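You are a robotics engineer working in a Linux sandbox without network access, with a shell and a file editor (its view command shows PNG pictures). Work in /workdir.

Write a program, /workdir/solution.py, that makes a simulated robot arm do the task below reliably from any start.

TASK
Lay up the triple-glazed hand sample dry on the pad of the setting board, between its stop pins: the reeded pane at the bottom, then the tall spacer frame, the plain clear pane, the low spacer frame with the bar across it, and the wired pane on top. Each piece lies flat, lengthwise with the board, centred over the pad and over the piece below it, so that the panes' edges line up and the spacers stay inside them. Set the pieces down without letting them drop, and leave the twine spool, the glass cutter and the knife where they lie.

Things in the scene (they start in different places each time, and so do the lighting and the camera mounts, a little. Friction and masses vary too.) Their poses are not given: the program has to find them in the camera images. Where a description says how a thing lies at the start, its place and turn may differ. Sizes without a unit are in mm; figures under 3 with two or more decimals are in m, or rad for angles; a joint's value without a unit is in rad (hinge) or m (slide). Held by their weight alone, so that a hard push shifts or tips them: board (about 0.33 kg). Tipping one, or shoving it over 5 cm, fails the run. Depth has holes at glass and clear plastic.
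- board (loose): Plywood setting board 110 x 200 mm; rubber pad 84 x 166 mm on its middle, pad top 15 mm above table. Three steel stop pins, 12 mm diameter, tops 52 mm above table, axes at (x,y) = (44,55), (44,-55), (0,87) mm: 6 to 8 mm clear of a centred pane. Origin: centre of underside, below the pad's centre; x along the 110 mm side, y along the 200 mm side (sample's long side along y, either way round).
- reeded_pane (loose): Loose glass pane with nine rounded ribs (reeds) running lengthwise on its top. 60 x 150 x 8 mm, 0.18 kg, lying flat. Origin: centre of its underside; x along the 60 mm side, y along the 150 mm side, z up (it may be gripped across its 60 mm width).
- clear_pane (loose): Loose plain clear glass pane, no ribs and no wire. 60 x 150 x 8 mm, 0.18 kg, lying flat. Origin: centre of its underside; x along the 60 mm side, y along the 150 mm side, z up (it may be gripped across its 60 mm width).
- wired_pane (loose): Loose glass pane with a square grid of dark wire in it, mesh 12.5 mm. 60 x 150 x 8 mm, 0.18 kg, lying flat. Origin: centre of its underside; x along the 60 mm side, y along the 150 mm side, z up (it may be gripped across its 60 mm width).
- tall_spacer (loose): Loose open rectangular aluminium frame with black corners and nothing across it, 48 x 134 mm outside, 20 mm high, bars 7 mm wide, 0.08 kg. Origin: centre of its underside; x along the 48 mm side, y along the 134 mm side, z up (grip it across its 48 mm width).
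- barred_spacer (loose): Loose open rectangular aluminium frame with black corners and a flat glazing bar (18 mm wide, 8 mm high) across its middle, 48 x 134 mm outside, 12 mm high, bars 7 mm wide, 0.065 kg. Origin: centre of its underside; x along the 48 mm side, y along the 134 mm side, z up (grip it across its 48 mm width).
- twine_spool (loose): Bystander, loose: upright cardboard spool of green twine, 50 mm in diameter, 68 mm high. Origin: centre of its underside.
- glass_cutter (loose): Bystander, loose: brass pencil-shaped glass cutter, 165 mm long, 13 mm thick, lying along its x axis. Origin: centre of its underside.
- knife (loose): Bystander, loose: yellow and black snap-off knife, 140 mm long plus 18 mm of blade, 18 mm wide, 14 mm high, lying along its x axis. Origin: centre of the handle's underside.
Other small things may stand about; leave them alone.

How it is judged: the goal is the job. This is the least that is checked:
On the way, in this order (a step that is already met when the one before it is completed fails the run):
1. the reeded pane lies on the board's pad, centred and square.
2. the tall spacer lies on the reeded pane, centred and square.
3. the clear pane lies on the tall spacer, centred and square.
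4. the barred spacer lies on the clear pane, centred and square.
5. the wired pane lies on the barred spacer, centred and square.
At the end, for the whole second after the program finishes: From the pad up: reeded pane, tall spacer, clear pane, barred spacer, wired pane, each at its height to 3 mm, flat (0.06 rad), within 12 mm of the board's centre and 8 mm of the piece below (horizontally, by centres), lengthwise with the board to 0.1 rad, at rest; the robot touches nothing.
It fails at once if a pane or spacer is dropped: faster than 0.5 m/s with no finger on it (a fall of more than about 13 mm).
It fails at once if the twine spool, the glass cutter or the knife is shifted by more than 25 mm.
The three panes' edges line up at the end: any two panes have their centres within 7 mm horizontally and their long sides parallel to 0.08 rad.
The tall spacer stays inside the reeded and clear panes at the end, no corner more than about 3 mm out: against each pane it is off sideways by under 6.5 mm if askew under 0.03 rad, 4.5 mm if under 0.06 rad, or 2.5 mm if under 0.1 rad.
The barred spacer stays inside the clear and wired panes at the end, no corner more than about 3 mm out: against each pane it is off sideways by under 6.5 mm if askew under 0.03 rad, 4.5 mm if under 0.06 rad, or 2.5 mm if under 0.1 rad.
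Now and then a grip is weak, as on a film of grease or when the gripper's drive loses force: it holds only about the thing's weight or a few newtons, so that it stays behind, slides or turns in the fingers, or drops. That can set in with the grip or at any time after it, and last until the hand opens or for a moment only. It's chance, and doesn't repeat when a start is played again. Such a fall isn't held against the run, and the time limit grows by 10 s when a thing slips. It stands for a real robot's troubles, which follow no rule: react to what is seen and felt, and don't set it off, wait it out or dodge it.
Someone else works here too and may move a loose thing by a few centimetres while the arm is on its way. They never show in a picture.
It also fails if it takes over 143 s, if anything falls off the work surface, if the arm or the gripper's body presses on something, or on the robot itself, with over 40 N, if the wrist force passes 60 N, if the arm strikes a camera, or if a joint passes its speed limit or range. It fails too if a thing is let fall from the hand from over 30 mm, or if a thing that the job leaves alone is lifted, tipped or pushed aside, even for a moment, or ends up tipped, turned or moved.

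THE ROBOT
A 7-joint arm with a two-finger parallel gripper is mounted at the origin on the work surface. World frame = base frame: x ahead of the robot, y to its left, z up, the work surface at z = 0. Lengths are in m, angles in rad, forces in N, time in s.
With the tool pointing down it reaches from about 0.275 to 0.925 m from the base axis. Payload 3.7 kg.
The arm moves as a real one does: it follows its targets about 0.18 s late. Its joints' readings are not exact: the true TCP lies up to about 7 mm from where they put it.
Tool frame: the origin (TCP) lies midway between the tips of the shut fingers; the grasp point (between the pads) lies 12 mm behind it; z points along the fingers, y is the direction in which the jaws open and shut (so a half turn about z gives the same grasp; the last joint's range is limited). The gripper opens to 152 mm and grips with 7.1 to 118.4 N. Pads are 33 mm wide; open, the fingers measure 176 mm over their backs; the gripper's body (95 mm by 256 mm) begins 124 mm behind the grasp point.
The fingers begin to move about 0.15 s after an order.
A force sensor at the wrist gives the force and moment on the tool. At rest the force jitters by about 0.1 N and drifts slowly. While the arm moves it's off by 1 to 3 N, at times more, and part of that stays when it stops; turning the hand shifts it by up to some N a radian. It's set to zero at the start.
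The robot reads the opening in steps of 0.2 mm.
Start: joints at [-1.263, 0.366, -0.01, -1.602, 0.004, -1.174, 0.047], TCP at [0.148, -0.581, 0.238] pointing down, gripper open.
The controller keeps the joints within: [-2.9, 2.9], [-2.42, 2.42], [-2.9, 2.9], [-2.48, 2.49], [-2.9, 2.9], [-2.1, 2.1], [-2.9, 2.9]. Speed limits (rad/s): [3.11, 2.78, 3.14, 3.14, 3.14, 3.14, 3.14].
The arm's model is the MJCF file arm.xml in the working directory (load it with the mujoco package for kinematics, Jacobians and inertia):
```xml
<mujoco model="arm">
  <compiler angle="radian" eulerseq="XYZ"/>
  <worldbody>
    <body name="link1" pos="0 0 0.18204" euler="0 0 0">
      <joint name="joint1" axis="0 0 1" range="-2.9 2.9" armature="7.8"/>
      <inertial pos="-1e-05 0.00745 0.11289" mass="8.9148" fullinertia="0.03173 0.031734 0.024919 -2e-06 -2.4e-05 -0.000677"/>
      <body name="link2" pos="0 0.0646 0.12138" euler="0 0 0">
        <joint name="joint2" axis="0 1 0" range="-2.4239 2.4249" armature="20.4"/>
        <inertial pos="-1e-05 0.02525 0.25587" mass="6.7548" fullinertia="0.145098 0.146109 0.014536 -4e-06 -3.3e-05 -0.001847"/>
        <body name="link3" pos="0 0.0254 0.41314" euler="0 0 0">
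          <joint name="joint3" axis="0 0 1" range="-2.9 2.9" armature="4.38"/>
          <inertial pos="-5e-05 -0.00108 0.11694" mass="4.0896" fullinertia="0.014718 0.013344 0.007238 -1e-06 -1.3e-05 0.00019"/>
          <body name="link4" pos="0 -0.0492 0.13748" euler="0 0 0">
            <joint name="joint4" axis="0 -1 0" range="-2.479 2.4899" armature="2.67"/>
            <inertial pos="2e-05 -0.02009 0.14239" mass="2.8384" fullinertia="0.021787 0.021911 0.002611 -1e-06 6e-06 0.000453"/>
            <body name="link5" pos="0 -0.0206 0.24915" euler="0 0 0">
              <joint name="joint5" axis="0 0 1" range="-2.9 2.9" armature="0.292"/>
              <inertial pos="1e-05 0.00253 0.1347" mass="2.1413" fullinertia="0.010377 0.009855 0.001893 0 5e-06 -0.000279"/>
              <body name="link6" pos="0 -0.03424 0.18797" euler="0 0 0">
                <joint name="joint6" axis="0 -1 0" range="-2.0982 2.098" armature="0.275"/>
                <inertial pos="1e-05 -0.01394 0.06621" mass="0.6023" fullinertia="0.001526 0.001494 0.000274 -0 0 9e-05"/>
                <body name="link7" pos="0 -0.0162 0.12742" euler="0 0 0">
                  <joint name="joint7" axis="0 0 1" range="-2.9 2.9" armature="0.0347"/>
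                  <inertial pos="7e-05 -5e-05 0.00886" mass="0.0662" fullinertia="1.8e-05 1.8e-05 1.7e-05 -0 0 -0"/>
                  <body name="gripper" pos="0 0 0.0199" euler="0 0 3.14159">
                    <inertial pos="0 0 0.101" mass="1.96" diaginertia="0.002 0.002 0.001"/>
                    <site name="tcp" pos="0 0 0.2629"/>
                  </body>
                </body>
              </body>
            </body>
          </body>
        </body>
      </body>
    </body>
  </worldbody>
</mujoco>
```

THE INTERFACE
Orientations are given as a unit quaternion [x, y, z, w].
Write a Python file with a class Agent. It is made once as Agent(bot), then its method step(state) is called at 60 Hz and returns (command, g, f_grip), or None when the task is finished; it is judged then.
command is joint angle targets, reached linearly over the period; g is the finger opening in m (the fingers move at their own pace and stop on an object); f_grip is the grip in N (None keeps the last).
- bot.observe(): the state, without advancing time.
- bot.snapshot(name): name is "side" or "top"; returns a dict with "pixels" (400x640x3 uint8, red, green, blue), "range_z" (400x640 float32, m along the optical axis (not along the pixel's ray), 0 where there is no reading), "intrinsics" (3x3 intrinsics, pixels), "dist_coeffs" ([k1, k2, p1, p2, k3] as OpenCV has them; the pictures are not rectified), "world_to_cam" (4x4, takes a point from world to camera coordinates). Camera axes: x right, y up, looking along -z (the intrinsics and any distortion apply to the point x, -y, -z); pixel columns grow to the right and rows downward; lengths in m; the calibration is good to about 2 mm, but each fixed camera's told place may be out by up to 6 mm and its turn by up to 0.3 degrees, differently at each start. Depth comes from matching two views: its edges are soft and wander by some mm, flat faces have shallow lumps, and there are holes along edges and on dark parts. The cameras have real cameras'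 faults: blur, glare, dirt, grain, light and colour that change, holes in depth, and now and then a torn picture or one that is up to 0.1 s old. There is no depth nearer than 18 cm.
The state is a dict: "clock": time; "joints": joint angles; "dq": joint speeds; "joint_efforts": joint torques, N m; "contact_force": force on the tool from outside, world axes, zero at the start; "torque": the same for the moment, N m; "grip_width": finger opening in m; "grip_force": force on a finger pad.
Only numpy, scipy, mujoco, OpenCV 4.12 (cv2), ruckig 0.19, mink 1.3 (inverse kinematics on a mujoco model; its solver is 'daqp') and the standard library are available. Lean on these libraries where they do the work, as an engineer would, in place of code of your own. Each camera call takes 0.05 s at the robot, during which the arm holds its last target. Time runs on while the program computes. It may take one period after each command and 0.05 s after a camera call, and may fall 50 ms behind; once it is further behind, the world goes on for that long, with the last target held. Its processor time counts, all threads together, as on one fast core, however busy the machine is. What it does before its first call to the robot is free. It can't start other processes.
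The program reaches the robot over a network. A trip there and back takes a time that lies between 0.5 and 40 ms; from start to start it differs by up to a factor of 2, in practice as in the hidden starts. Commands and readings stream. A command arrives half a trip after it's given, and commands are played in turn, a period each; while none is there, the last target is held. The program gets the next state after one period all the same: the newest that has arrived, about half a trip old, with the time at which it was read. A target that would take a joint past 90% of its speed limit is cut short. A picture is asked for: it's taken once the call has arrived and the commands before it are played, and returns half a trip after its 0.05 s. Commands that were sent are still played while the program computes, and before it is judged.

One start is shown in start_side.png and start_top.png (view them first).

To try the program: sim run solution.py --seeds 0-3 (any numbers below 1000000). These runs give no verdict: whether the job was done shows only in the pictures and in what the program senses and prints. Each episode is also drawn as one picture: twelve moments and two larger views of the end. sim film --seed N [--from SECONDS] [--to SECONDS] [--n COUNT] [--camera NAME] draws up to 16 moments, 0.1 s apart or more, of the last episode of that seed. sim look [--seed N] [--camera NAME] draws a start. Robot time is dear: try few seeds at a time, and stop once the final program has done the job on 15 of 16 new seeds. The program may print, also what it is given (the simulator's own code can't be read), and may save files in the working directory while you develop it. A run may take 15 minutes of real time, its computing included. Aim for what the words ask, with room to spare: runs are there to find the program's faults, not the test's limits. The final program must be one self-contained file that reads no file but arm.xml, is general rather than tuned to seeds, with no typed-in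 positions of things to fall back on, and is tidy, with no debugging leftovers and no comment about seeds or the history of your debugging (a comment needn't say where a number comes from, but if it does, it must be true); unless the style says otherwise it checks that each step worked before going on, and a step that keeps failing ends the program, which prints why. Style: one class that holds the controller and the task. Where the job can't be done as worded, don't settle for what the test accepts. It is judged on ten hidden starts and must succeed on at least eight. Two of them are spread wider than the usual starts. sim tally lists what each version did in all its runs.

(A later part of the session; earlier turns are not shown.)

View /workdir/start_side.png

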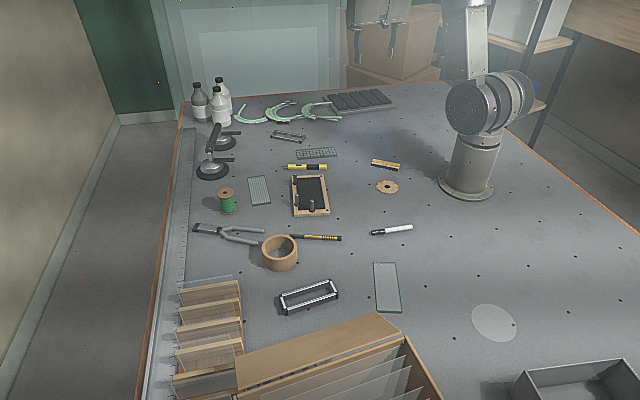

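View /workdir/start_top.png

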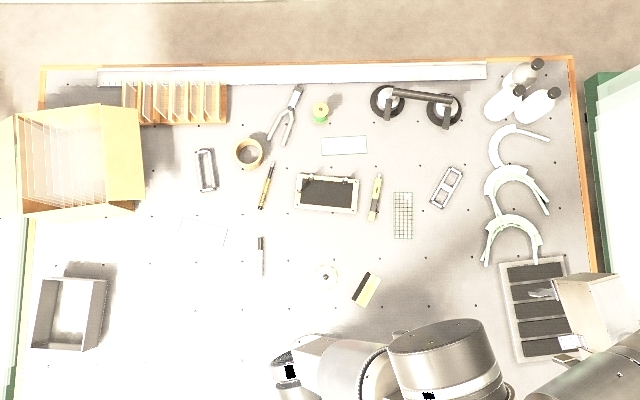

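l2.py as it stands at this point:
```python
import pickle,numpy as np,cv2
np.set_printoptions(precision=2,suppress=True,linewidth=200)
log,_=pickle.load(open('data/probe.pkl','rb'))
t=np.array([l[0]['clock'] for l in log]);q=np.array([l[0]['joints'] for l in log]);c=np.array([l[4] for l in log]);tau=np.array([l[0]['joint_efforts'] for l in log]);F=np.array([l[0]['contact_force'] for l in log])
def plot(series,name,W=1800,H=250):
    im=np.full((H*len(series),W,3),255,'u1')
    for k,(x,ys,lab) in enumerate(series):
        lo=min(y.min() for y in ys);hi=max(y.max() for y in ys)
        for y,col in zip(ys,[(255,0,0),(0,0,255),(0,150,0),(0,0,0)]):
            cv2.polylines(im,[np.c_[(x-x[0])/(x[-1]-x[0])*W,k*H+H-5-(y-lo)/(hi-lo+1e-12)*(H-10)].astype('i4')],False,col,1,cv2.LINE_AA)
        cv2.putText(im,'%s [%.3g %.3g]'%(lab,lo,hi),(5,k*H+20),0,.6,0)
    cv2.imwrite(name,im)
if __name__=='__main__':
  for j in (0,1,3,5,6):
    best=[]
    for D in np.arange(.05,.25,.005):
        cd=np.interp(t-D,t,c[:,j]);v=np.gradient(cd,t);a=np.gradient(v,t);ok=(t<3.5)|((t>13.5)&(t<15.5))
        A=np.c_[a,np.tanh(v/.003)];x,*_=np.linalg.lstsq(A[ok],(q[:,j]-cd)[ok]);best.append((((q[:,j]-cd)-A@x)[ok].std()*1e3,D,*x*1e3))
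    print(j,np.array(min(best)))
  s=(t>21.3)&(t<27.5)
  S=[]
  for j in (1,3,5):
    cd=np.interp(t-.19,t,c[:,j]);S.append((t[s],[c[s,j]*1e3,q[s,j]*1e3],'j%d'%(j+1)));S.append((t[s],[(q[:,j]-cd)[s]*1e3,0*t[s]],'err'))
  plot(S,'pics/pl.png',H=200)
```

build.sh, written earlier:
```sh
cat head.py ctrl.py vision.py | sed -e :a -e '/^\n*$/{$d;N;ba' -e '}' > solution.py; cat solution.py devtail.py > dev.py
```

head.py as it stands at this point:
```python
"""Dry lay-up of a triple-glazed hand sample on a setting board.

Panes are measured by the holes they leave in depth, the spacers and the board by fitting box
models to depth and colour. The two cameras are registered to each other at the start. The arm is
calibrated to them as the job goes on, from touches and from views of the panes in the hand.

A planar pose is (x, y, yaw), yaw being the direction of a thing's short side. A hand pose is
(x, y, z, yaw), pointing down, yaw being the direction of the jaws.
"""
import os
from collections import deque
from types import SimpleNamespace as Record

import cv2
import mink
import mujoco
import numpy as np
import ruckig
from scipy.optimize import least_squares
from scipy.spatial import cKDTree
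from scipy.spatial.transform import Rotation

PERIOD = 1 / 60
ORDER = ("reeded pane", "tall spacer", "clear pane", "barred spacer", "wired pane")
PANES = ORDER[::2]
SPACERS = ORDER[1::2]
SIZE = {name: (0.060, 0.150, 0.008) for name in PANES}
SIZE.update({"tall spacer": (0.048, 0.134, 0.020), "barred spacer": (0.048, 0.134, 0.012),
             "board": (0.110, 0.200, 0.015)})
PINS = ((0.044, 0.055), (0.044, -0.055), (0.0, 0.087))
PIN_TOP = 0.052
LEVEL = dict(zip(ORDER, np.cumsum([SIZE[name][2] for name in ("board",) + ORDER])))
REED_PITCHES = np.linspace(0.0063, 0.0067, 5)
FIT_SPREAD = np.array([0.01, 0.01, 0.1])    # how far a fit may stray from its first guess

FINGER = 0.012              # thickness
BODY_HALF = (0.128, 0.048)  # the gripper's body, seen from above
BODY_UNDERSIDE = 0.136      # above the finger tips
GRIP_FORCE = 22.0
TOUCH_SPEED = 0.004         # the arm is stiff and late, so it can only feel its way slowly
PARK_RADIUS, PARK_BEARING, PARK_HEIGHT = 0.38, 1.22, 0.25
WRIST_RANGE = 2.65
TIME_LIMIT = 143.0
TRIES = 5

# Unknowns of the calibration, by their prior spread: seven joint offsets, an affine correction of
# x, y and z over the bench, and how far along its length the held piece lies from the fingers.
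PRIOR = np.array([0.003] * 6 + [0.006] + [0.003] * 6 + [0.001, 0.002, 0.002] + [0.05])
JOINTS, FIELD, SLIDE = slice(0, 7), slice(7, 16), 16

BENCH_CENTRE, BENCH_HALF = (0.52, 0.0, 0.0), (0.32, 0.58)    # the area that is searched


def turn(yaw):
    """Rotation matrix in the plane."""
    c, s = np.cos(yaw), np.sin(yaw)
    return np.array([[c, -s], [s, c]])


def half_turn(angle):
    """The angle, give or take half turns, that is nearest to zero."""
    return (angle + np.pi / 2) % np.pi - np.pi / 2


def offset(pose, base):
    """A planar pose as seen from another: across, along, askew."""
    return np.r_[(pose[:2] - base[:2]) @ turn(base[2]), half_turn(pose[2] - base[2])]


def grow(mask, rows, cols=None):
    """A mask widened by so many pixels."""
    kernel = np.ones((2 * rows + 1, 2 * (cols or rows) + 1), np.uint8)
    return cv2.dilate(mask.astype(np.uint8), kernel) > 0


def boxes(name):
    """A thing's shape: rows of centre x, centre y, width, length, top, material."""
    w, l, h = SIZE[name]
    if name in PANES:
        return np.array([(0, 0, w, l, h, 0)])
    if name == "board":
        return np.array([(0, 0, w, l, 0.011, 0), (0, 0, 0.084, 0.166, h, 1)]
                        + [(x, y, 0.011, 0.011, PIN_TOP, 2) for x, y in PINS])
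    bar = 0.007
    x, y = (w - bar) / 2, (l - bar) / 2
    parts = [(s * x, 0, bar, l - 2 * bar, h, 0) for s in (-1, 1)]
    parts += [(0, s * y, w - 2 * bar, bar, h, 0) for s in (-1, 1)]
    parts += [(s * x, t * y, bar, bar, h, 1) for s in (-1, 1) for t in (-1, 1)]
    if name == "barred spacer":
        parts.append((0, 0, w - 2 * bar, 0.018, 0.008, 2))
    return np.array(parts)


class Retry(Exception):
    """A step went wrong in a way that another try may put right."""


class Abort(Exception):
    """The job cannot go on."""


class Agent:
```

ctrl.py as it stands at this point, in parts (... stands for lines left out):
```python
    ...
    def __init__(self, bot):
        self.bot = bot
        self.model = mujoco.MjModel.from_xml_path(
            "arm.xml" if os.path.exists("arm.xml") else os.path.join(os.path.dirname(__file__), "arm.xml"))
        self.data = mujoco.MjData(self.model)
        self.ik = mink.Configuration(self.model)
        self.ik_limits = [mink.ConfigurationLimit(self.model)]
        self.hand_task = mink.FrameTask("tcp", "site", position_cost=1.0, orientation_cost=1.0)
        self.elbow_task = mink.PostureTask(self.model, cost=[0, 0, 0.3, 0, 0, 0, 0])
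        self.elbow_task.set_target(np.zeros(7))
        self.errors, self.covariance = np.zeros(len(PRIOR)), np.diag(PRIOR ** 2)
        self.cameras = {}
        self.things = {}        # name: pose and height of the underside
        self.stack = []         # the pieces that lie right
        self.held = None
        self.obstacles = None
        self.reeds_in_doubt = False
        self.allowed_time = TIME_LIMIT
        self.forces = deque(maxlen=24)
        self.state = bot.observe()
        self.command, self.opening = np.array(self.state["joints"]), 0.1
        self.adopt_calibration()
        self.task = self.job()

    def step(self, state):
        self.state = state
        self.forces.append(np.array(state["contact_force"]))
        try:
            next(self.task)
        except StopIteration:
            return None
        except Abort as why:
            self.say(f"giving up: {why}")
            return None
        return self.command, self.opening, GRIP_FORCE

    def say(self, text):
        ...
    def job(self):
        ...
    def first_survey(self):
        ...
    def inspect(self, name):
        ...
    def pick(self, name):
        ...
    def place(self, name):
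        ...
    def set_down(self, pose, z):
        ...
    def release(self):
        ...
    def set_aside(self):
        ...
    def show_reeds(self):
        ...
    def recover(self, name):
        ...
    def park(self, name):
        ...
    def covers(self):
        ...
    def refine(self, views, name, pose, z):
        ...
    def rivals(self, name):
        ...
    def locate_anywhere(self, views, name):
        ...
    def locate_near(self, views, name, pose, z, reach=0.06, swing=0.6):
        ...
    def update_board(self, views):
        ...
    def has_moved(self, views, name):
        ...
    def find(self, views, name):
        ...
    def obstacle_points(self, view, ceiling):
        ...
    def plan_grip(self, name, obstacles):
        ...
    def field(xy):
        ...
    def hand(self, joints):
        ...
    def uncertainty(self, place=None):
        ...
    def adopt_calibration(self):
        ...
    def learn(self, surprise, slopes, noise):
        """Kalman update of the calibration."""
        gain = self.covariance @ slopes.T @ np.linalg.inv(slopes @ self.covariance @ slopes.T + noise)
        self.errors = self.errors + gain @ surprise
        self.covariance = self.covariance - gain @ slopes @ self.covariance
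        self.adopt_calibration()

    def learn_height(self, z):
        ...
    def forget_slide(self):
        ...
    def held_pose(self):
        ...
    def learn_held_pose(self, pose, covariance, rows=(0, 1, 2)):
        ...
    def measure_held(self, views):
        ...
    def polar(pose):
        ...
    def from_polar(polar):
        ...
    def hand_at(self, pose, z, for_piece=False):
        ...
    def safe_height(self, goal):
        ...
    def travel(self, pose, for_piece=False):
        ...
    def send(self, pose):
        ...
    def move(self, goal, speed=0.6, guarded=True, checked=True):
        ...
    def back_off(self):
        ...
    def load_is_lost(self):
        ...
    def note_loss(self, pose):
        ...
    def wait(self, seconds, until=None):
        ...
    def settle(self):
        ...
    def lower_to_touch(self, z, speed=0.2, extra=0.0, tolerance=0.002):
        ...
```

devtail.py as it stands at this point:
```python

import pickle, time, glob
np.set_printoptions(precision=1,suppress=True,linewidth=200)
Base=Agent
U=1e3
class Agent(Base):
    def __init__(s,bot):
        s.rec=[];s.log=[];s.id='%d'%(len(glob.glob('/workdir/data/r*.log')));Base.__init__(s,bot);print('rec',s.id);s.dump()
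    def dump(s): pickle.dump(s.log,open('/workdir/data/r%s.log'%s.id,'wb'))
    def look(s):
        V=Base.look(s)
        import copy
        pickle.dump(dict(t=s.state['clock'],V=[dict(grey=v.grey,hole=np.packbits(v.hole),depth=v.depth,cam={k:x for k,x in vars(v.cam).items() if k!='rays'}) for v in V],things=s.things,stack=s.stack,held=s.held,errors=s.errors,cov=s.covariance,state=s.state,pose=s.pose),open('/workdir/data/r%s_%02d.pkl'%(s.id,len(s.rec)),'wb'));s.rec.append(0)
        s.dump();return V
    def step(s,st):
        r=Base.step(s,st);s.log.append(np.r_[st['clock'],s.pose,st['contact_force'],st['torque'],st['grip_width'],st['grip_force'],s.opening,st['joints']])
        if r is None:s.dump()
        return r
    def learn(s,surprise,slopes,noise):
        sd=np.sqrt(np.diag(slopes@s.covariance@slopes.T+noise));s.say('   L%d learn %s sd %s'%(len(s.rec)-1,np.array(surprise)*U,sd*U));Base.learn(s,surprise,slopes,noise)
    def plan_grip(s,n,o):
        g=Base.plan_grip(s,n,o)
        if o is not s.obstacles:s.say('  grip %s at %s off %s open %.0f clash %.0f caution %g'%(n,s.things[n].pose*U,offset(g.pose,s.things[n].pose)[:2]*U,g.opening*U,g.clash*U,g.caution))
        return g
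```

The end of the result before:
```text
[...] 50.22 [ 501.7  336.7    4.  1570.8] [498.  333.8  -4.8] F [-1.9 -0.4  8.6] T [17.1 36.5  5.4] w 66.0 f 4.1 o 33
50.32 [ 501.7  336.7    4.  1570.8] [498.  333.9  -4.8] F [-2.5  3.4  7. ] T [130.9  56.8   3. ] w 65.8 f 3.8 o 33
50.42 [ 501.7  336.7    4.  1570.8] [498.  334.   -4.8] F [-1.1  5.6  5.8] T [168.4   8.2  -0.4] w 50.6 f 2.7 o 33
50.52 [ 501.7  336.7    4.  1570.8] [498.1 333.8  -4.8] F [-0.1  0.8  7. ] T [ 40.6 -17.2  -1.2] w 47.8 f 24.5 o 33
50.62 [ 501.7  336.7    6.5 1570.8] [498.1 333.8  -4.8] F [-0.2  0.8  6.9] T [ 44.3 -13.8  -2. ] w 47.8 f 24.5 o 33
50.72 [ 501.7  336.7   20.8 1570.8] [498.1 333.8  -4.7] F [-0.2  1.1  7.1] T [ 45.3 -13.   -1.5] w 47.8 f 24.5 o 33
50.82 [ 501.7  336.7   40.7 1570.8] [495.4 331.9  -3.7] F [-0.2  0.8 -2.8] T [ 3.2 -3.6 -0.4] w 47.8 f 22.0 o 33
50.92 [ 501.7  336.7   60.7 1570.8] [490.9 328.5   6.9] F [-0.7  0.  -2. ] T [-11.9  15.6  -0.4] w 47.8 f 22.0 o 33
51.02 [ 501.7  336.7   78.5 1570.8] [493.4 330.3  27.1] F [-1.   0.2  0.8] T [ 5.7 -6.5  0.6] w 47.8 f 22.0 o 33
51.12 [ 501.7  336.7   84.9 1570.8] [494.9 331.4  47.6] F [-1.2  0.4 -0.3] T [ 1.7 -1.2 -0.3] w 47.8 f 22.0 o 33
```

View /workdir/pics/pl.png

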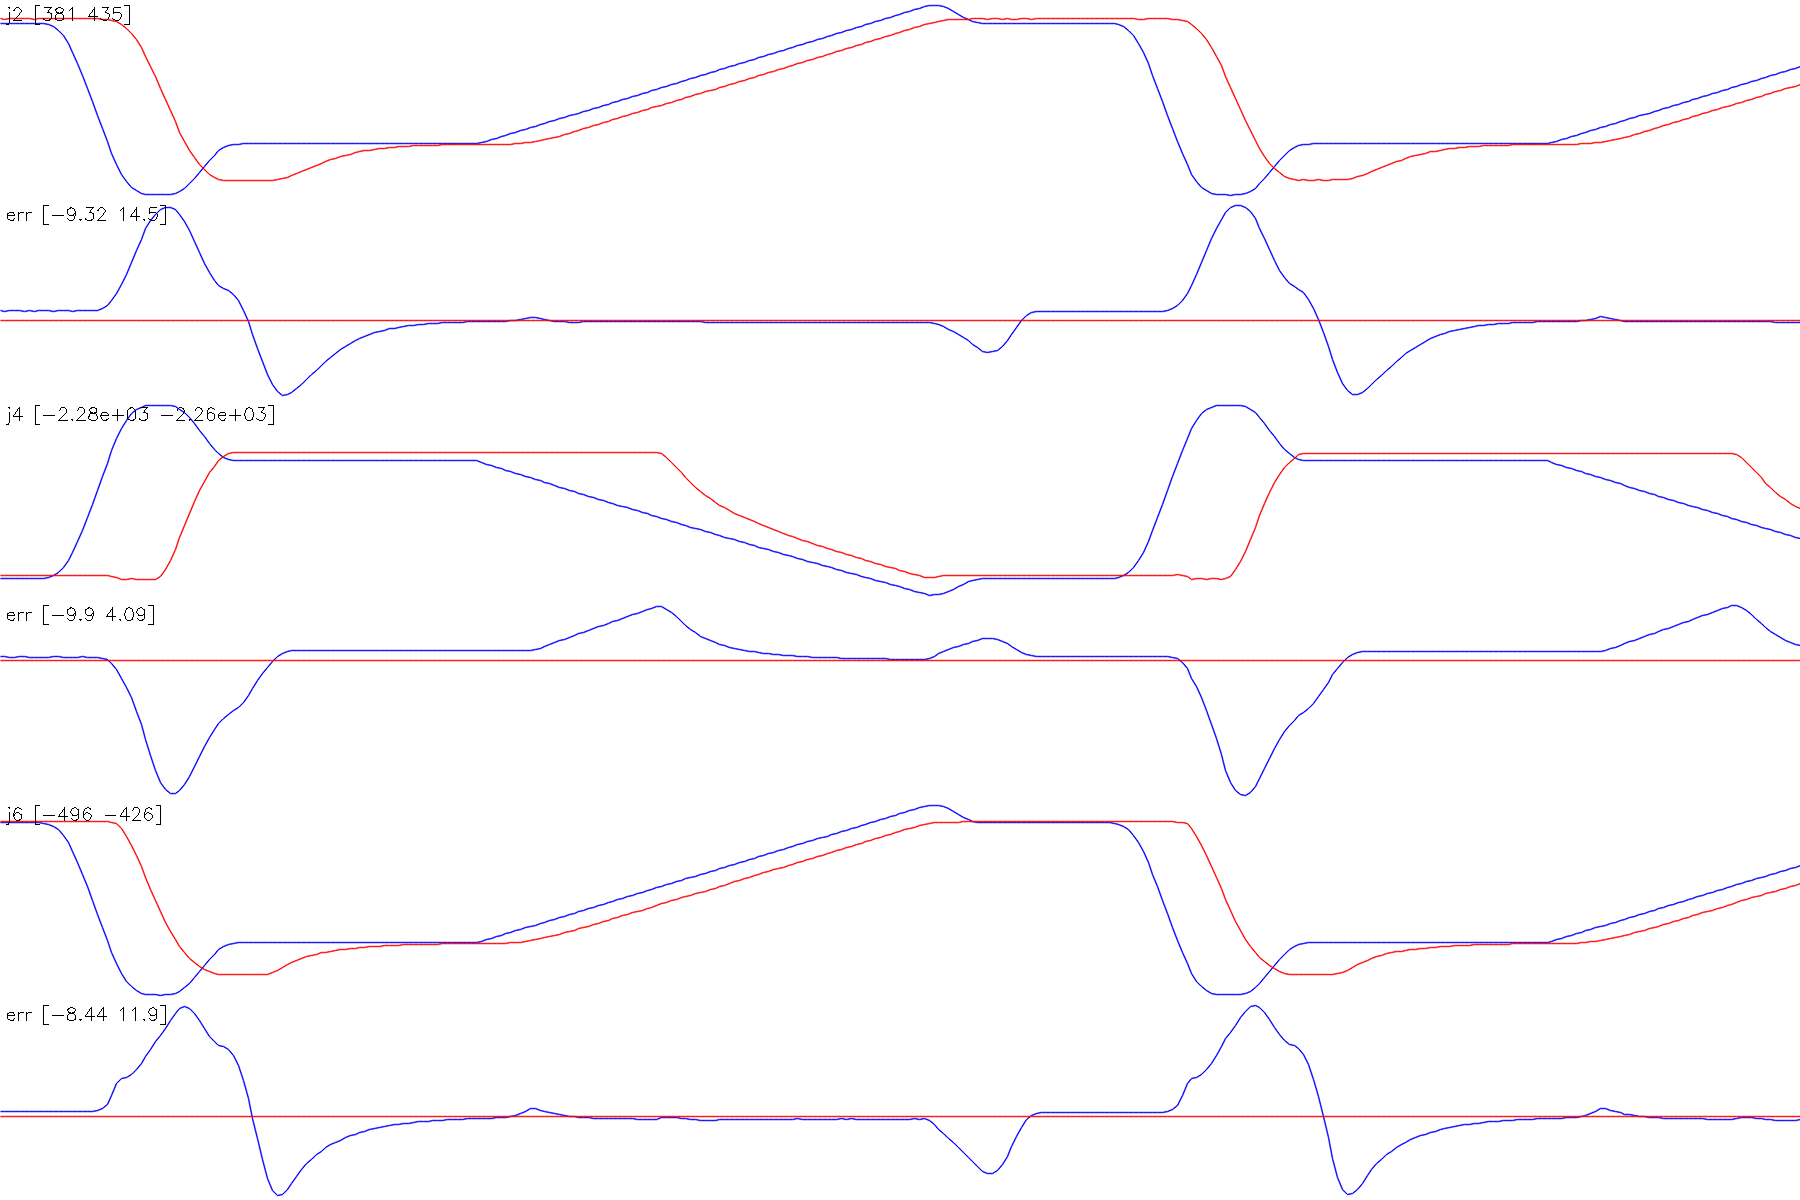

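```bash
cd /workdir; cat > l3.py <<'E'
from l2 import *
import mujoco
m=mujoco.MjModel.from_xml_path('arm.xml');d=mujoco.MjData(m);G=[]
for x in q: d.qpos[:]=x;mujoco.mj_forward(m,d);G.append(d.qfrc_bias.copy())
tf=tau-np.array(G)
S=[]
for j,(a,b) in ((3,(21.3,27.5)),(1,(21.3,27.5)),(0,(0,16)),(6,(0,16))):
    s=(t>a)&(t<b)
    cd=np.interp(t-.2,t,c[:,j]);S.append((t[s],[c[s,j]*1e3,q[s,j]*1e3],'j%d'%(j+1)));S.append((t[s],[(cd-q[:,j])[s]*1e3,0*t[s]],'err'));S.append((t[s],[tf[s,j],0*t[s]],'tau'))
plot(S,'pics/pl.png',H=125)
s=np.nonzero((t>22.4)&(t<24.2))[0][::4]
for i in s: print('%.2f'%t[i],(np.interp(t[i]-.2,t,c[:,3])-q[i,3])*1e3,q[i,3]*1e3,tf[i,3])
E
python l3.py
```

View /workdir/pics/pl.png

```text
22.42 -0.7060581605582428 -2268.2150137294548 7.8611030463838585
22.48 -0.7079288340192669 -2268.2131430559934 7.397064546272162
22.55 -0.709665961307504 -2268.2114059287055 6.929942145581757
22.62 -0.7230874582906388 -2268.197984431722 6.474695192427742
22.68 -0.7140529170297505 -2268.207018972983 6.0137440296977225
22.75 -0.7152552206441953 -2268.2058166693687 5.554661964202015
22.82 -0.7127015323811214 -2268.208370357632 5.088722597392541
22.88 -0.7094409725447726 -2268.211630917468 4.639734714429514
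22.95 -0.7173620860334573 -2268.2037098039796 4.179581104752369
23.02 -0.7130682124025789 -2268.20800367761 3.7043515433678635
23.08 -0.7217936103405265 -2268.1992782796724 2.750538083210083
23.15 -0.7205952497608692 -2268.200476640252 1.315139207546551
23.22 -1.2395877935644783 -2268.199662814952 -0.5054733767240158
23.28 -1.7423136873584433 -2268.211867129811 -2.6783676496824285
23.35 -2.276290118757629 -2268.189568313721 -5.167083080155595
23.42 -2.769575851782946 -2268.20470353361 -7.983328125506011
23.48 -3.281031831430248 -2268.1984077900966 -11.114826866855378
23.55 -3.789100890938979 -2268.192234408396 -14.559489263662273
23.62 -3.45497047057286 -2269.024991528059 -12.890424411563938
23.68 -2.2313620642226972 -2270.743953843932 -11.898895919129856
23.75 -1.370331680929926 -2272.0970613534228 -11.871953900948482
23.82 -0.8871102083287674 -2273.0690791910906 -12.032599139491344
23.88 -0.6094627512083228 -2273.8322382903098 -12.096261294558573
23.95 -0.43254771322054353 -2274.491376497809 -12.116383209409872
24.02 -0.29014508880420564 -2275.1127094979624 -12.115653487426373
24.08 -0.19983080739738313 -2275.6786576445893 -12.119138781562935
24.15 -0.14575972106545265 -2276.2050621898143 -12.12047177891925
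```

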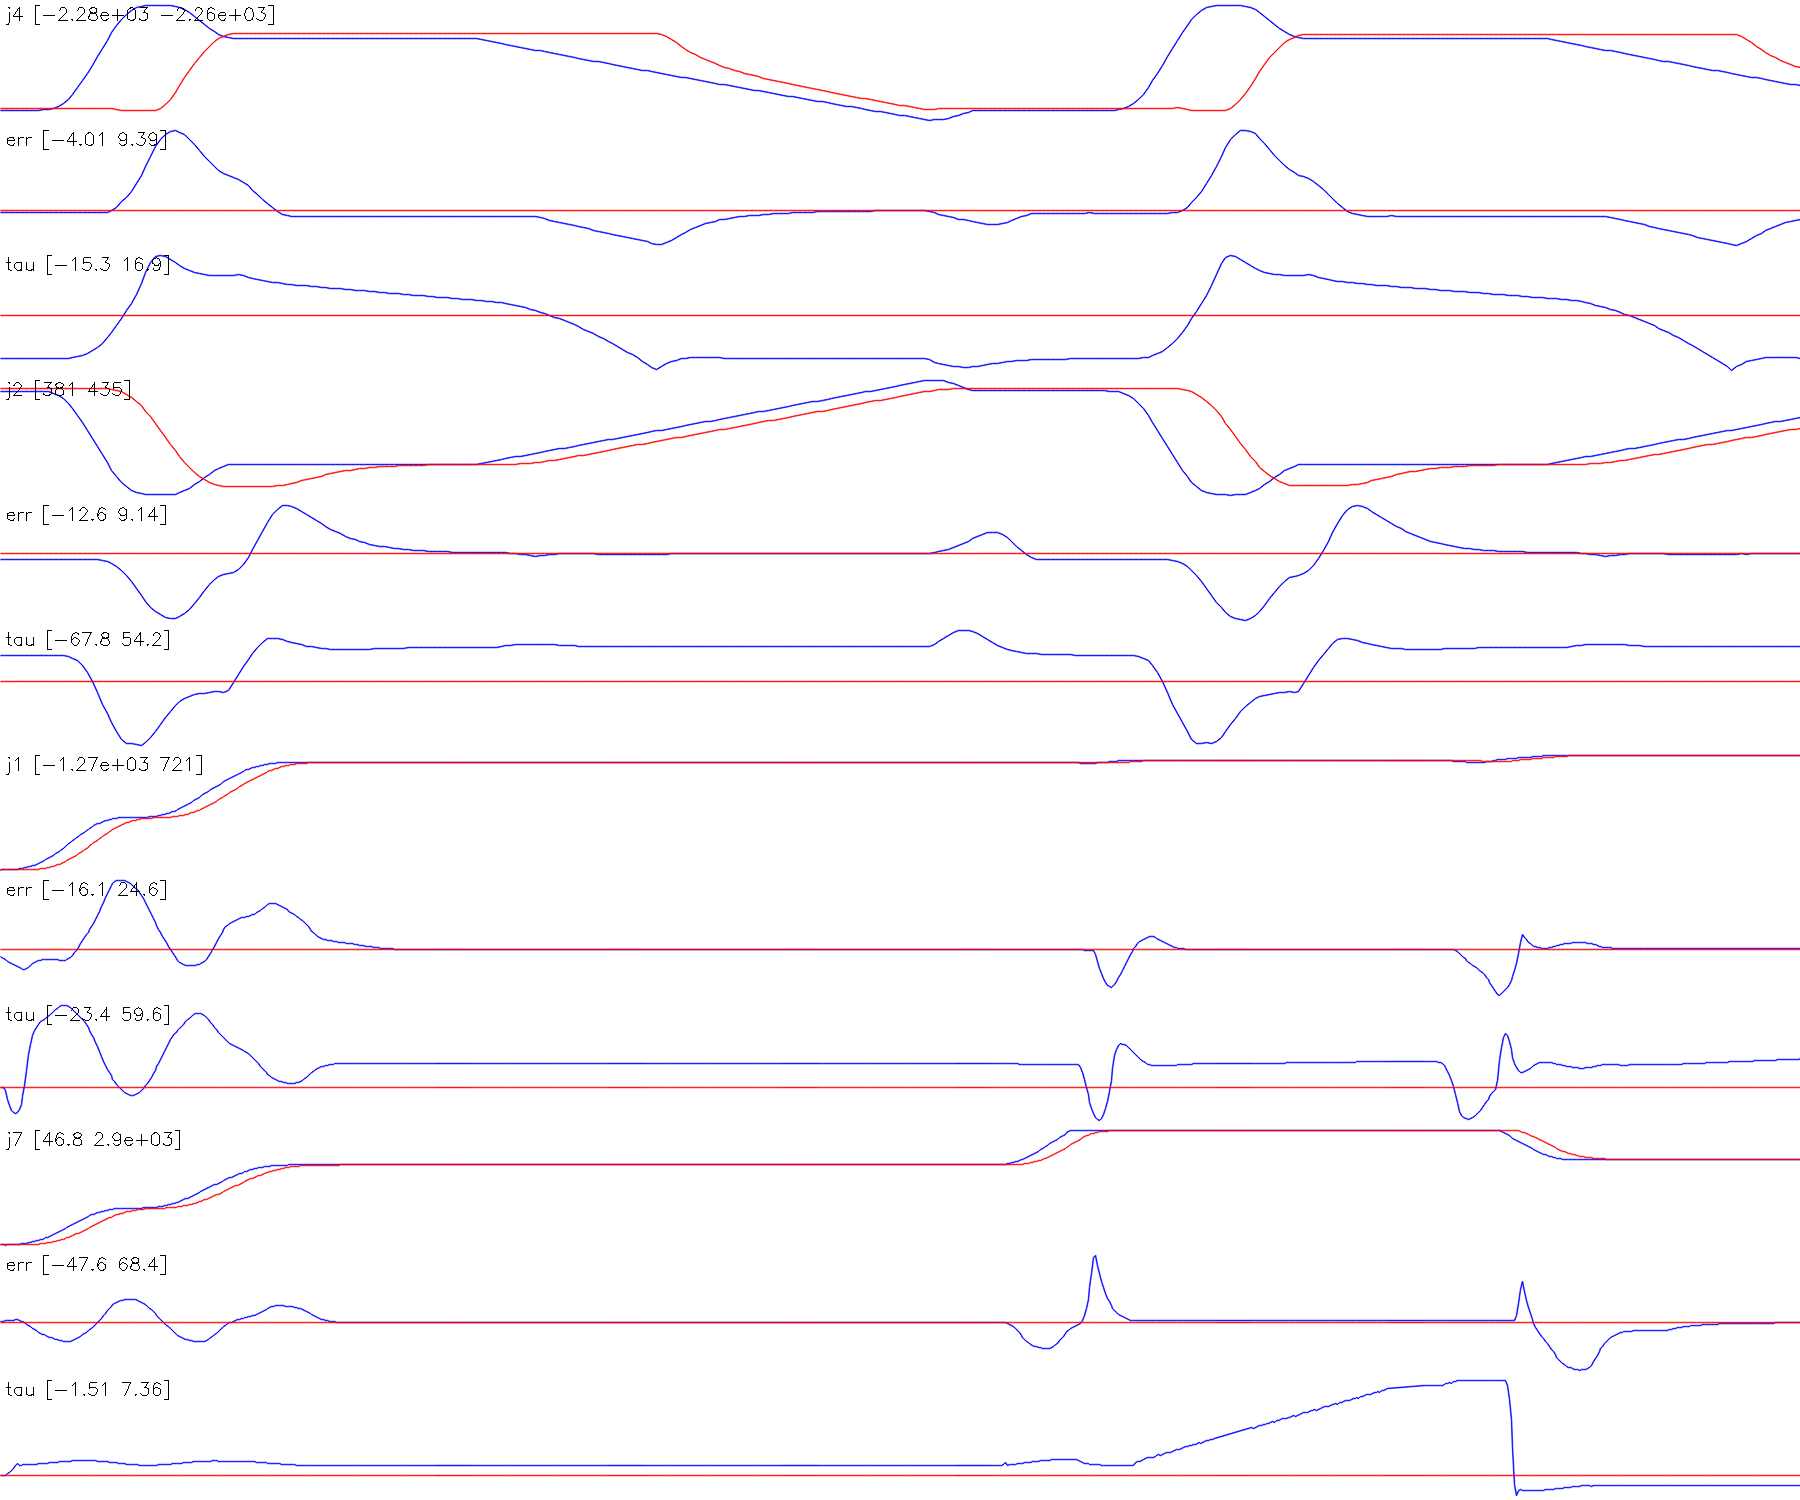

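```bash
cd /workdir; cat > l4.py <<'E'
from l2 import *
import mujoco
from scipy.signal import lfilter
m=mujoco.MjModel.from_xml_path('arm.xml');d=mujoco.MjData(m);G=[]
dq=np.array([l[0]['dq'] for l in log])
for x in q: d.qpos[:]=x;mujoco.mj_forward(m,d);G.append(d.qfrc_bias.copy())
G=np.array(G);tf=tau-G
s=t>13.2;T=np.arange(13.3,t[-1],1/120);I=lambda y,D=0:np.interp(T-D,t,y)
for j in range(7):
    best=[]
    for D in np.arange(0,.2,.008):
      for tc in (.001,.02,.04,.06,.08):
       for n in (1,2):
        cf=I(c[:,j],D);a=np.exp(-1/120/tc);c0=cf[0];cf=cf-c0
        for _ in range(n):cf=lfilter([1-a],[1,-a],cf)
        e=cf+c0-I(q[:,j]);A=np.c_[e,np.cumsum(e)/120,np.gradient(cf)*120,I(dq[:,j]),np.gradient(np.gradient(cf))*14400];y=I(tf[:,j])
        A=A[20:]-A[:-20];y=y[20:]-y[:-20];A=A[60:];y=y[60:];x=np.linalg.lstsq(A,y)[0];best.append(((y-A@x).std()/y.std(),D,tc,n,*x))
    mv=(abs(dq[:,j])>.005)&(abs(dq[:,j])<.15)
    print(j+1,np.round(min(best),3),'fric +',np.percentile(tf[mv&(dq[:,j]>0),j],[25,50,75]) if (mv&(dq[:,j]>0)).any() else 0,'-',np.percentile(tf[mv&(dq[:,j]<0),j],[25,50,75]) if (mv&(dq[:,j]<0)).any() else 0)
for tt in (3.6,8,14.5,16.5,24): i=np.searchsorted(t,tt);print(tt,G[i],tf[i])
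E
python l4.py
```

```text
1 [   0.47    0.06    0.08    2.   3353.45 9300.73  283.99 -272.57    0.31] fric + [15.55 16.7  17.56] - [-19.44 -17.36 -16.58]
2 [    0.19     0.07     0.08     2.    5885.82 18559.27   588.53  -484.45     4.09] fric + [36.33 36.58 36.67] - [-58.59 -32.4  -14.94]
3 [   0.59    0.19    0.08    2.   1649.04 5689.75 -993.3   -66.97 -121.31] fric + [ 9.06  9.67 10.67] - [-10.01  -9.89  -9.31]
4 [   0.12    0.05    0.08    2.   2179.58 8306.05   99.48 -105.89   -0.11] fric + [11.2  12.48 14.66] - [-12.15 -12.12 -12.06]
5 [    0.78     0.       0.08     2.     255.1    685.27 -7540.46    -4.64  -737.37] fric + [4.03 4.04 4.06] - [-4.2  -4.14 -3.99]
6 [   0.21    0.09    0.06    2.    510.38 1133.61   20.33  -18.27    0.61] fric + [2.46 2.5  2.51] - [-2.88 -2.42 -2.3 ]
7 [ 0.93  0.13  0.04  2.   27.82 73.83  1.6  -0.65  0.16] fric + [0.77 0.78 0.81] - [-0.78 -0.78 -0.78]
3.6 [  0.   -48.94  -2.31  20.52  -1.09   0.     0.  ] [17.06 36.28  0.25 13.21 -3.23 -2.41  0.78]
8 [  0.   -48.96  -2.32  20.51  -1.09  -0.     0.  ] [17.15 36.62 -7.53 13.21 -2.88 -2.41  0.74]
14.5 [  0.   -34.71  -1.65  14.52  -0.76   0.06   0.  ] [ 16.39  75.3    9.77 -14.79  -4.02   3.15  -0.78]
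16.5 [  0.   -42.08  -2.6   10.22  -0.54  -0.    -0.  ] [ 16.63  36.6    9.92 -12.14  -4.08   2.5   -0.78]
24 [  0.   -42.27  -2.62  10.12  -0.54   0.     0.  ] [ -9.18  36.58   1.86 -12.12  -4.13   2.5   -0.88]
```

```bash
cd /workdir; python - <<'E'
def edit(f,*pairs):
    s=open(f).read()
    for a,b in zip(pairs[::2],pairs[1::2]):
        assert a in s,a
        s=s.replace(a,b)
    open(f,'w').write(s)
open('ed.py','w').write('''def edit(f,*pairs):
    s=open(f).read()
    for a,b in zip(pairs[::2],pairs[1::2]):
        assert s.count(a)==1,(s.count(a),a)
        s=s.replace(a,b)
    open(f,'w').write(s)
''')
edit('head.py','WRIST_RANGE','''JOINT_FRICTION = np.array([17.0, 36.5, 9.8, 12.1, 4.1, 2.45, 0.78])     # N m
KICK = np.array([0.006, 0.0065, 0, 0.005, 0, 0.006, 0])     # extra target that takes up that friction
KICK_TIME = 0.22            # it fades as the joint's own integrator takes over
WRIST_RANGE''')
edit('ctrl.py','''        return self.command, self.opening, GRIP_FORCE
''','''        return self.command + self.friction_kick(), self.opening, GRIP_FORCE

    def friction_kick(self):
        """A joint that reverses sticks until its torque has crossed its friction; this hastens that."""
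        change, self.last_command = self.command - self.last_command, self.command
        self.time_still = self.time_still + PERIOD if not change.any() else 0.0
        if self.time_still > 0.35 and np.abs(self.kick).max() < 0.001:
            self.data.qpos[:] = self.state["joints"]
            mujoco.mj_forward(self.model, self.data)
            self.lean = np.clip((self.state["joint_efforts"] - self.data.qfrc_bias) / JOINT_FRICTION, -1, 1)
        lean = np.clip(self.lean + change / 0.0004, -1, 1)
        self.kick = self.kick * np.exp(-PERIOD / KICK_TIME) + KICK * (lean - self.lean)
        self.lean = lean
        return self.kick
''','''        self.adopt_calibration()
        self.task''','''        self.last_command, self.time_still = self.command, 0.0
        self.lean, self.kick = np.zeros(7), np.zeros(7)
        self.adopt_calibration()
        self.task''')
edit('devtail.py',"st['joints']])","st['joints'],st['joint_efforts'],s.command,s.kick,s.hand(st['joints'])[0]])")
E
sh build.sh; cp dev.py probe3.py; cat >> probe3.py <<'E'
K0=KICK.copy()
def job(s):
    s.allowed_time=999
    for P in ([.5,-.25],[.68,.1]):
      yield from s.move(s.hand_at(np.r_[P,0],.25));yield from s.wait(.6)
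      for k in (0,.8,1.15):
        KICK[:]=K0*k
        yield from s.move(s.hand_at(None,.17),speed=.15);yield from s.wait(.7)
        out=[]
        for dz,v,T in ((.0015,.1,1.0),(.07,.15,.7),(-.07,.15,.7),(.07,.15,.7)):
            i=len(s.log);z0=s.hand(s.state['joints'])[0][2]
            yield from s.move(s.hand_at(None,s.pose[2]+dz),speed=v);yield from s.wait(T)
            L=np.array(s.log[i:]);H=L[:,-4:];xy=np.linalg.norm(H[:,:2]-P,axis=1)*1e3
            if dz<.01 and dz>0: print(P,k,'nudge',(H[::6,2]-z0)*1e3,'xy %.1f'%xy.max())
            else: print('    ',dz,'xy',xy[::6],'z',(H[-36::6,2]-s.pose[2])*1e3)
Agent.job=job
E
sim run probe3.py --seeds 2
```

```text
seed 2: ran (44.58 s)
  peaks (forces smoothed over 0.04 s; joint_speed as a share of its limit): {'wrist_N': 4.55, 'joint_speed': 0.52}
  printed:
    rec 1
    [0.5, -0.25] 0 nudge [ 0.  -0.1 -0.1 -0.1 -0.1 -0.1 -0.1 -0.1 -0.1 -0.1 -0.1 -0.1] xy 1.1
         0.07 xy [1.2 1.2 1.8 3.2 2.  0.6 0.4 0.5 0.8 0.4 0.3 0.4 0.4 0.3] z [-5.3 -1.5 -0.8 -0.6 -0.4 -0.3]
         -0.07 xy [0.3 0.3 0.3 2.1 4.3 2.7 1.8 1.5 0.6 0.4 0.5 0.5 0.4 0.3] z [8.3 3.1 1.7 1.2 0.8 0.5]
         0.07 xy [0.3 0.3 0.3 2.4 5.4 2.7 1.4 1.  0.4 0.4 0.5 0.5 0.4 0.4] z [-7.9 -3.  -1.6 -1.2 -0.8 -0.5]
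    [0.5, -0.25] 0.8 nudge [ 0.  -0.  -0.  -0.  -0.  -0.  -0.  -0.   0.2  1.3  1.8  1.8] xy 1.5
         0.07 xy [0.4 0.4 0.4 0.9 0.6 0.5 0.7 1.  1.1 0.6 0.4 0.4 0.4 0.4] z [-4.4 -0.9 -0.4 -0.2 -0.1 -0. ]
         -0.07 xy [0.4 0.4 0.4 3.2 2.8 1.3 0.6 0.4 0.6 0.4 0.5 0.5 0.5 0.4] z [5.1 1.1 0.5 0.3 0.2 0.2]
         0.07 xy [0.4 0.4 0.4 3.5 3.  0.9 0.2 0.3 0.5 0.3 0.4 0.4 0.3 0.3] z [-5.1 -1.3 -0.6 -0.4 -0.2 -0.2]
    [0.5, -0.25] 1.15 nudge [ 0.  -0.  -0.   0.1  1.   2.   2.4  2.4  2.4  2.4  2.4  2.4] xy 2.1
         0.07 xy [0.6 0.6 0.6 1.7 1.5 0.6 0.2 0.6 0.8 0.3 0.2 0.4 0.4 0.4] z [-4.3 -0.9 -0.4 -0.2 -0.1 -0. ]
         -0.07 xy [0.4 0.4 0.4 3.1 2.1 0.8 0.4 0.4 0.8 0.5 0.4 0.5 0.5 0.4] z [ 4.4  0.7  0.2  0.  -0.  -0.1]
         0.07 xy [0.4 0.4 0.4 3.2 1.9 0.5 0.5 0.7 0.9 0.5 0.4 0.4 0.4 0.4] z [-4.3 -0.8 -0.3 -0.1  0.   0.1]
    [0.68, 0.1] 0 nudge [ 0. -0. -0. -0. -0. -0. -0. -0. -0. -0. -0. -0.] xy 1.0
         0.07 xy [1.  1.  1.6 3.1 2.2 0.7 0.3 0.6 0.9 0.4 0.3 0.4 0.3 0.3] z [-4.7 -1.1 -0.6 -0.4 -0.2 -0.2]
         -0.07 xy [0.3 0.3 0.3 1.8 3.9 2.6 1.3 0.4 0.6 0.4 0.4 0.4 0.4 0.4] z [5.5 1.2 0.6 0.4 0.3 0.2]
         0.07 xy [0.3 0.3 0.3 1.8 4.8 2.6 0.7 0.5 0.8 0.4 0.4 0.4 0.3 0.3] z [-5.3 -1.4 -0.8 -0.5 -0.4 -0.3]
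    [0.68, 0.1] 0.8 nudge [ 0.  -0.  -0.  -0.  -0.  -0.  -0.   0.8  1.6  2.2  2.3  2.3] xy 1.6
         0.07 xy [0.4 0.4 0.4 1.  0.7 0.4 0.5 0.7 0.9 0.4 0.4 0.4 0.4 0.4] z [-4.3 -0.9 -0.4 -0.2 -0.1 -0. ]
         -0.07 xy [0.4 0.4 0.4 2.7 2.6 1.3 0.6 0.5 0.9 0.6 0.5 0.5 0.5 0.5] z [ 4.   0.4 -0.  -0.2 -0.2 -0.3]
         0.07 xy [0.5 0.5 0.5 3.1 2.8 0.9 0.5 0.7 1.  0.6 0.4 0.5 0.4 0.4] z [-4.1 -0.7 -0.2  0.   0.1  0.2]
    [0.68, 0.1] 1.15 nudge [ 0.  -0.   0.   0.3  1.3  2.5  2.9  2.9  2.9  3.   2.9  3. ] xy 2.1
         0.07 xy [0.7 0.7 0.7 1.6 1.5 0.7 0.3 0.4 0.7 0.3 0.4 0.4 0.4 0.3] z [-4.3 -0.8 -0.4 -0.1 -0.   0. ]
         -0.07 xy [0.3 0.3 0.3 2.8 1.9 0.7 0.3 0.6 1.  0.6 0.3 0.3 0.3 0.3] z [ 3.7  0.2 -0.2 -0.3 -0.4 -0.4]
         0.07 xy [0.3 0.3 0.4 3.2 2.  0.5 0.5 0.8 1.  0.6 0.4 0.4 0.4 0.4] z [-3.7 -0.4  0.   0.2  0.3  0.3]
seed 2 drawn, picture: /workdir/pics/film_16_2.png
1 run
```

```bash
cd /workdir; cat > rep.py <<'E'
import pickle,sys,time,numpy as np,cv2
exec(open('solution.py').read())
np.set_printoptions(precision=1,suppress=True,linewidth=200);U=1e3
_g=pickle.load(open('data/g00.pkl','rb'));RAYS=[Agent.make_camera(_g['snaps'][i][1]).rays for i in (0,1)]
class B:
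    def observe(s):return _g['st']
def load(r,k):
    d=pickle.load(open('data/r%s_%02d.pkl'%(r,k),'rb'));a=Agent(B());V=[]
    for v,rays in zip(d['V'],RAYS):
        w=Record(cam=Record(rays=rays,**v['cam']),grey=v['grey'],depth=v['depth'],hole=np.unpackbits(v['hole']).reshape(400,640)>0)
        w.glass=cv2.morphologyEx(w.hole.astype('u1'),cv2.MORPH_CLOSE,np.ones((3,3),'u1'))>0;V.append(a.add_heights(w))
    a.cameras=dict(top=V[0].cam,side=V[1].cam);a.things,a.stack,a.held,a.errors,a.covariance,a.state,a.pose=[d[k] for k in 'things stack held errors cov state pose'.split()]
    return a,V
def crop(a,v,name,pose,z,pts=None,R=45,S=5):
    c=a.project(v.cam,pose[None,:2],z)[0].round().astype(int);pad=lambda im:np.pad(im,[(R,R),(R,R)]+[(0,0)]*(im.ndim-2))[c[1]:c[1]+2*R,c[0]:c[0]+2*R]
    h=cv2.applyColorMap(np.clip(v.height/.13*255+20,0,255).astype('u1'),cv2.COLORMAP_JET);h[v.hole]=0
    out=[];w,l,hh=SIZE[name]
    for im,it in((cv2.cvtColor(v.grey,8),2),(h,0)):
        im=cv2.resize(pad(im),None,fx=S,fy=S,interpolation=it);f=lambda uv:((uv-c+R+.5)*S).astype('i4')
        k=pose[:2]+np.array([[w,l],[w,-l],[-w,-l],[-w,l]])/2@turn(pose[2]).T
        if it==0: cv2.polylines(im,[f(a.project(v.cam,k,z+hh))],True,(255,255,255))
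        else:
            for p in f(a.project(v.cam,k,z+hh)):cv2.circle(im,tuple(p),2,(0,0,255),-1)
        if pts is not None and it==0:
            for p in f(pts):cv2.circle(im,tuple(p),1,(255,0,255),-1)
        out.append(im)
    return np.hstack(out)
if __name__=='__main__':
    rows=[]
    for s in sys.argv[1:]:
        r,k,*n=s.split(':');a,V=load(r,int(k))
        if n: name=[x for x in SIZE if x.startswith(n[0])][0];p,z=a.things[name].pose,a.things[name].z
        else: name=a.held.name;p,z=a.held_pose()
        q,c=a.refine(V,name,p,z);print(s,name,offset(q,p)*U,np.sqrt(np.diag(c))*U,[offset(a.refine([v],name,p,z)[0],p)*U for v in V],[round(a.search([v],name,q,z,.004,[0])[1],2) for v in V])
        rows.append(np.hstack([crop(a,v,name,q,z,a.outline(v,q,z,1.2,[(a.things[n].pose,LEVEL[n]) for n in a.stack if n in PANES]) if name in PANES else None) for v in V]))
    cv2.imwrite('pics/c.png',np.vstack(rows))
E
python rep.py 0:2 0:4 0:22 0:31
```

View /workdir/pics/c.png

```text
0:2 reeded pane [-0.9 -1.4 -8. ] [0.6 0.5 9.6] [array([-2. , -0. ,  1.2]), array([ 0.1, -2.4,  6.8])] [0.93, 0.93]
0:4 reeded pane [1.  0.2 6.1] [ 0.9  1.4 16.2] [array([-0.8, -8.6, -7.2]), array([1. , 0.2, 6.1])] [0.0, 0.93]
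0:22 clear pane [ 0.7 -3.  11. ] [ 1.1  1.9 19.7] [array([  0.6,   7.2, -14.6]), array([ 0.7, -3. , 11. ])] [0.0, 0.92]
0:31 wired pane [ 0.9 -0.2 -3.9] [ 1.2  2.1 20.9] [array([0., 0., 0.]), array([ 0.9, -0.2, -3.9])] [0.0, 0.91]
```

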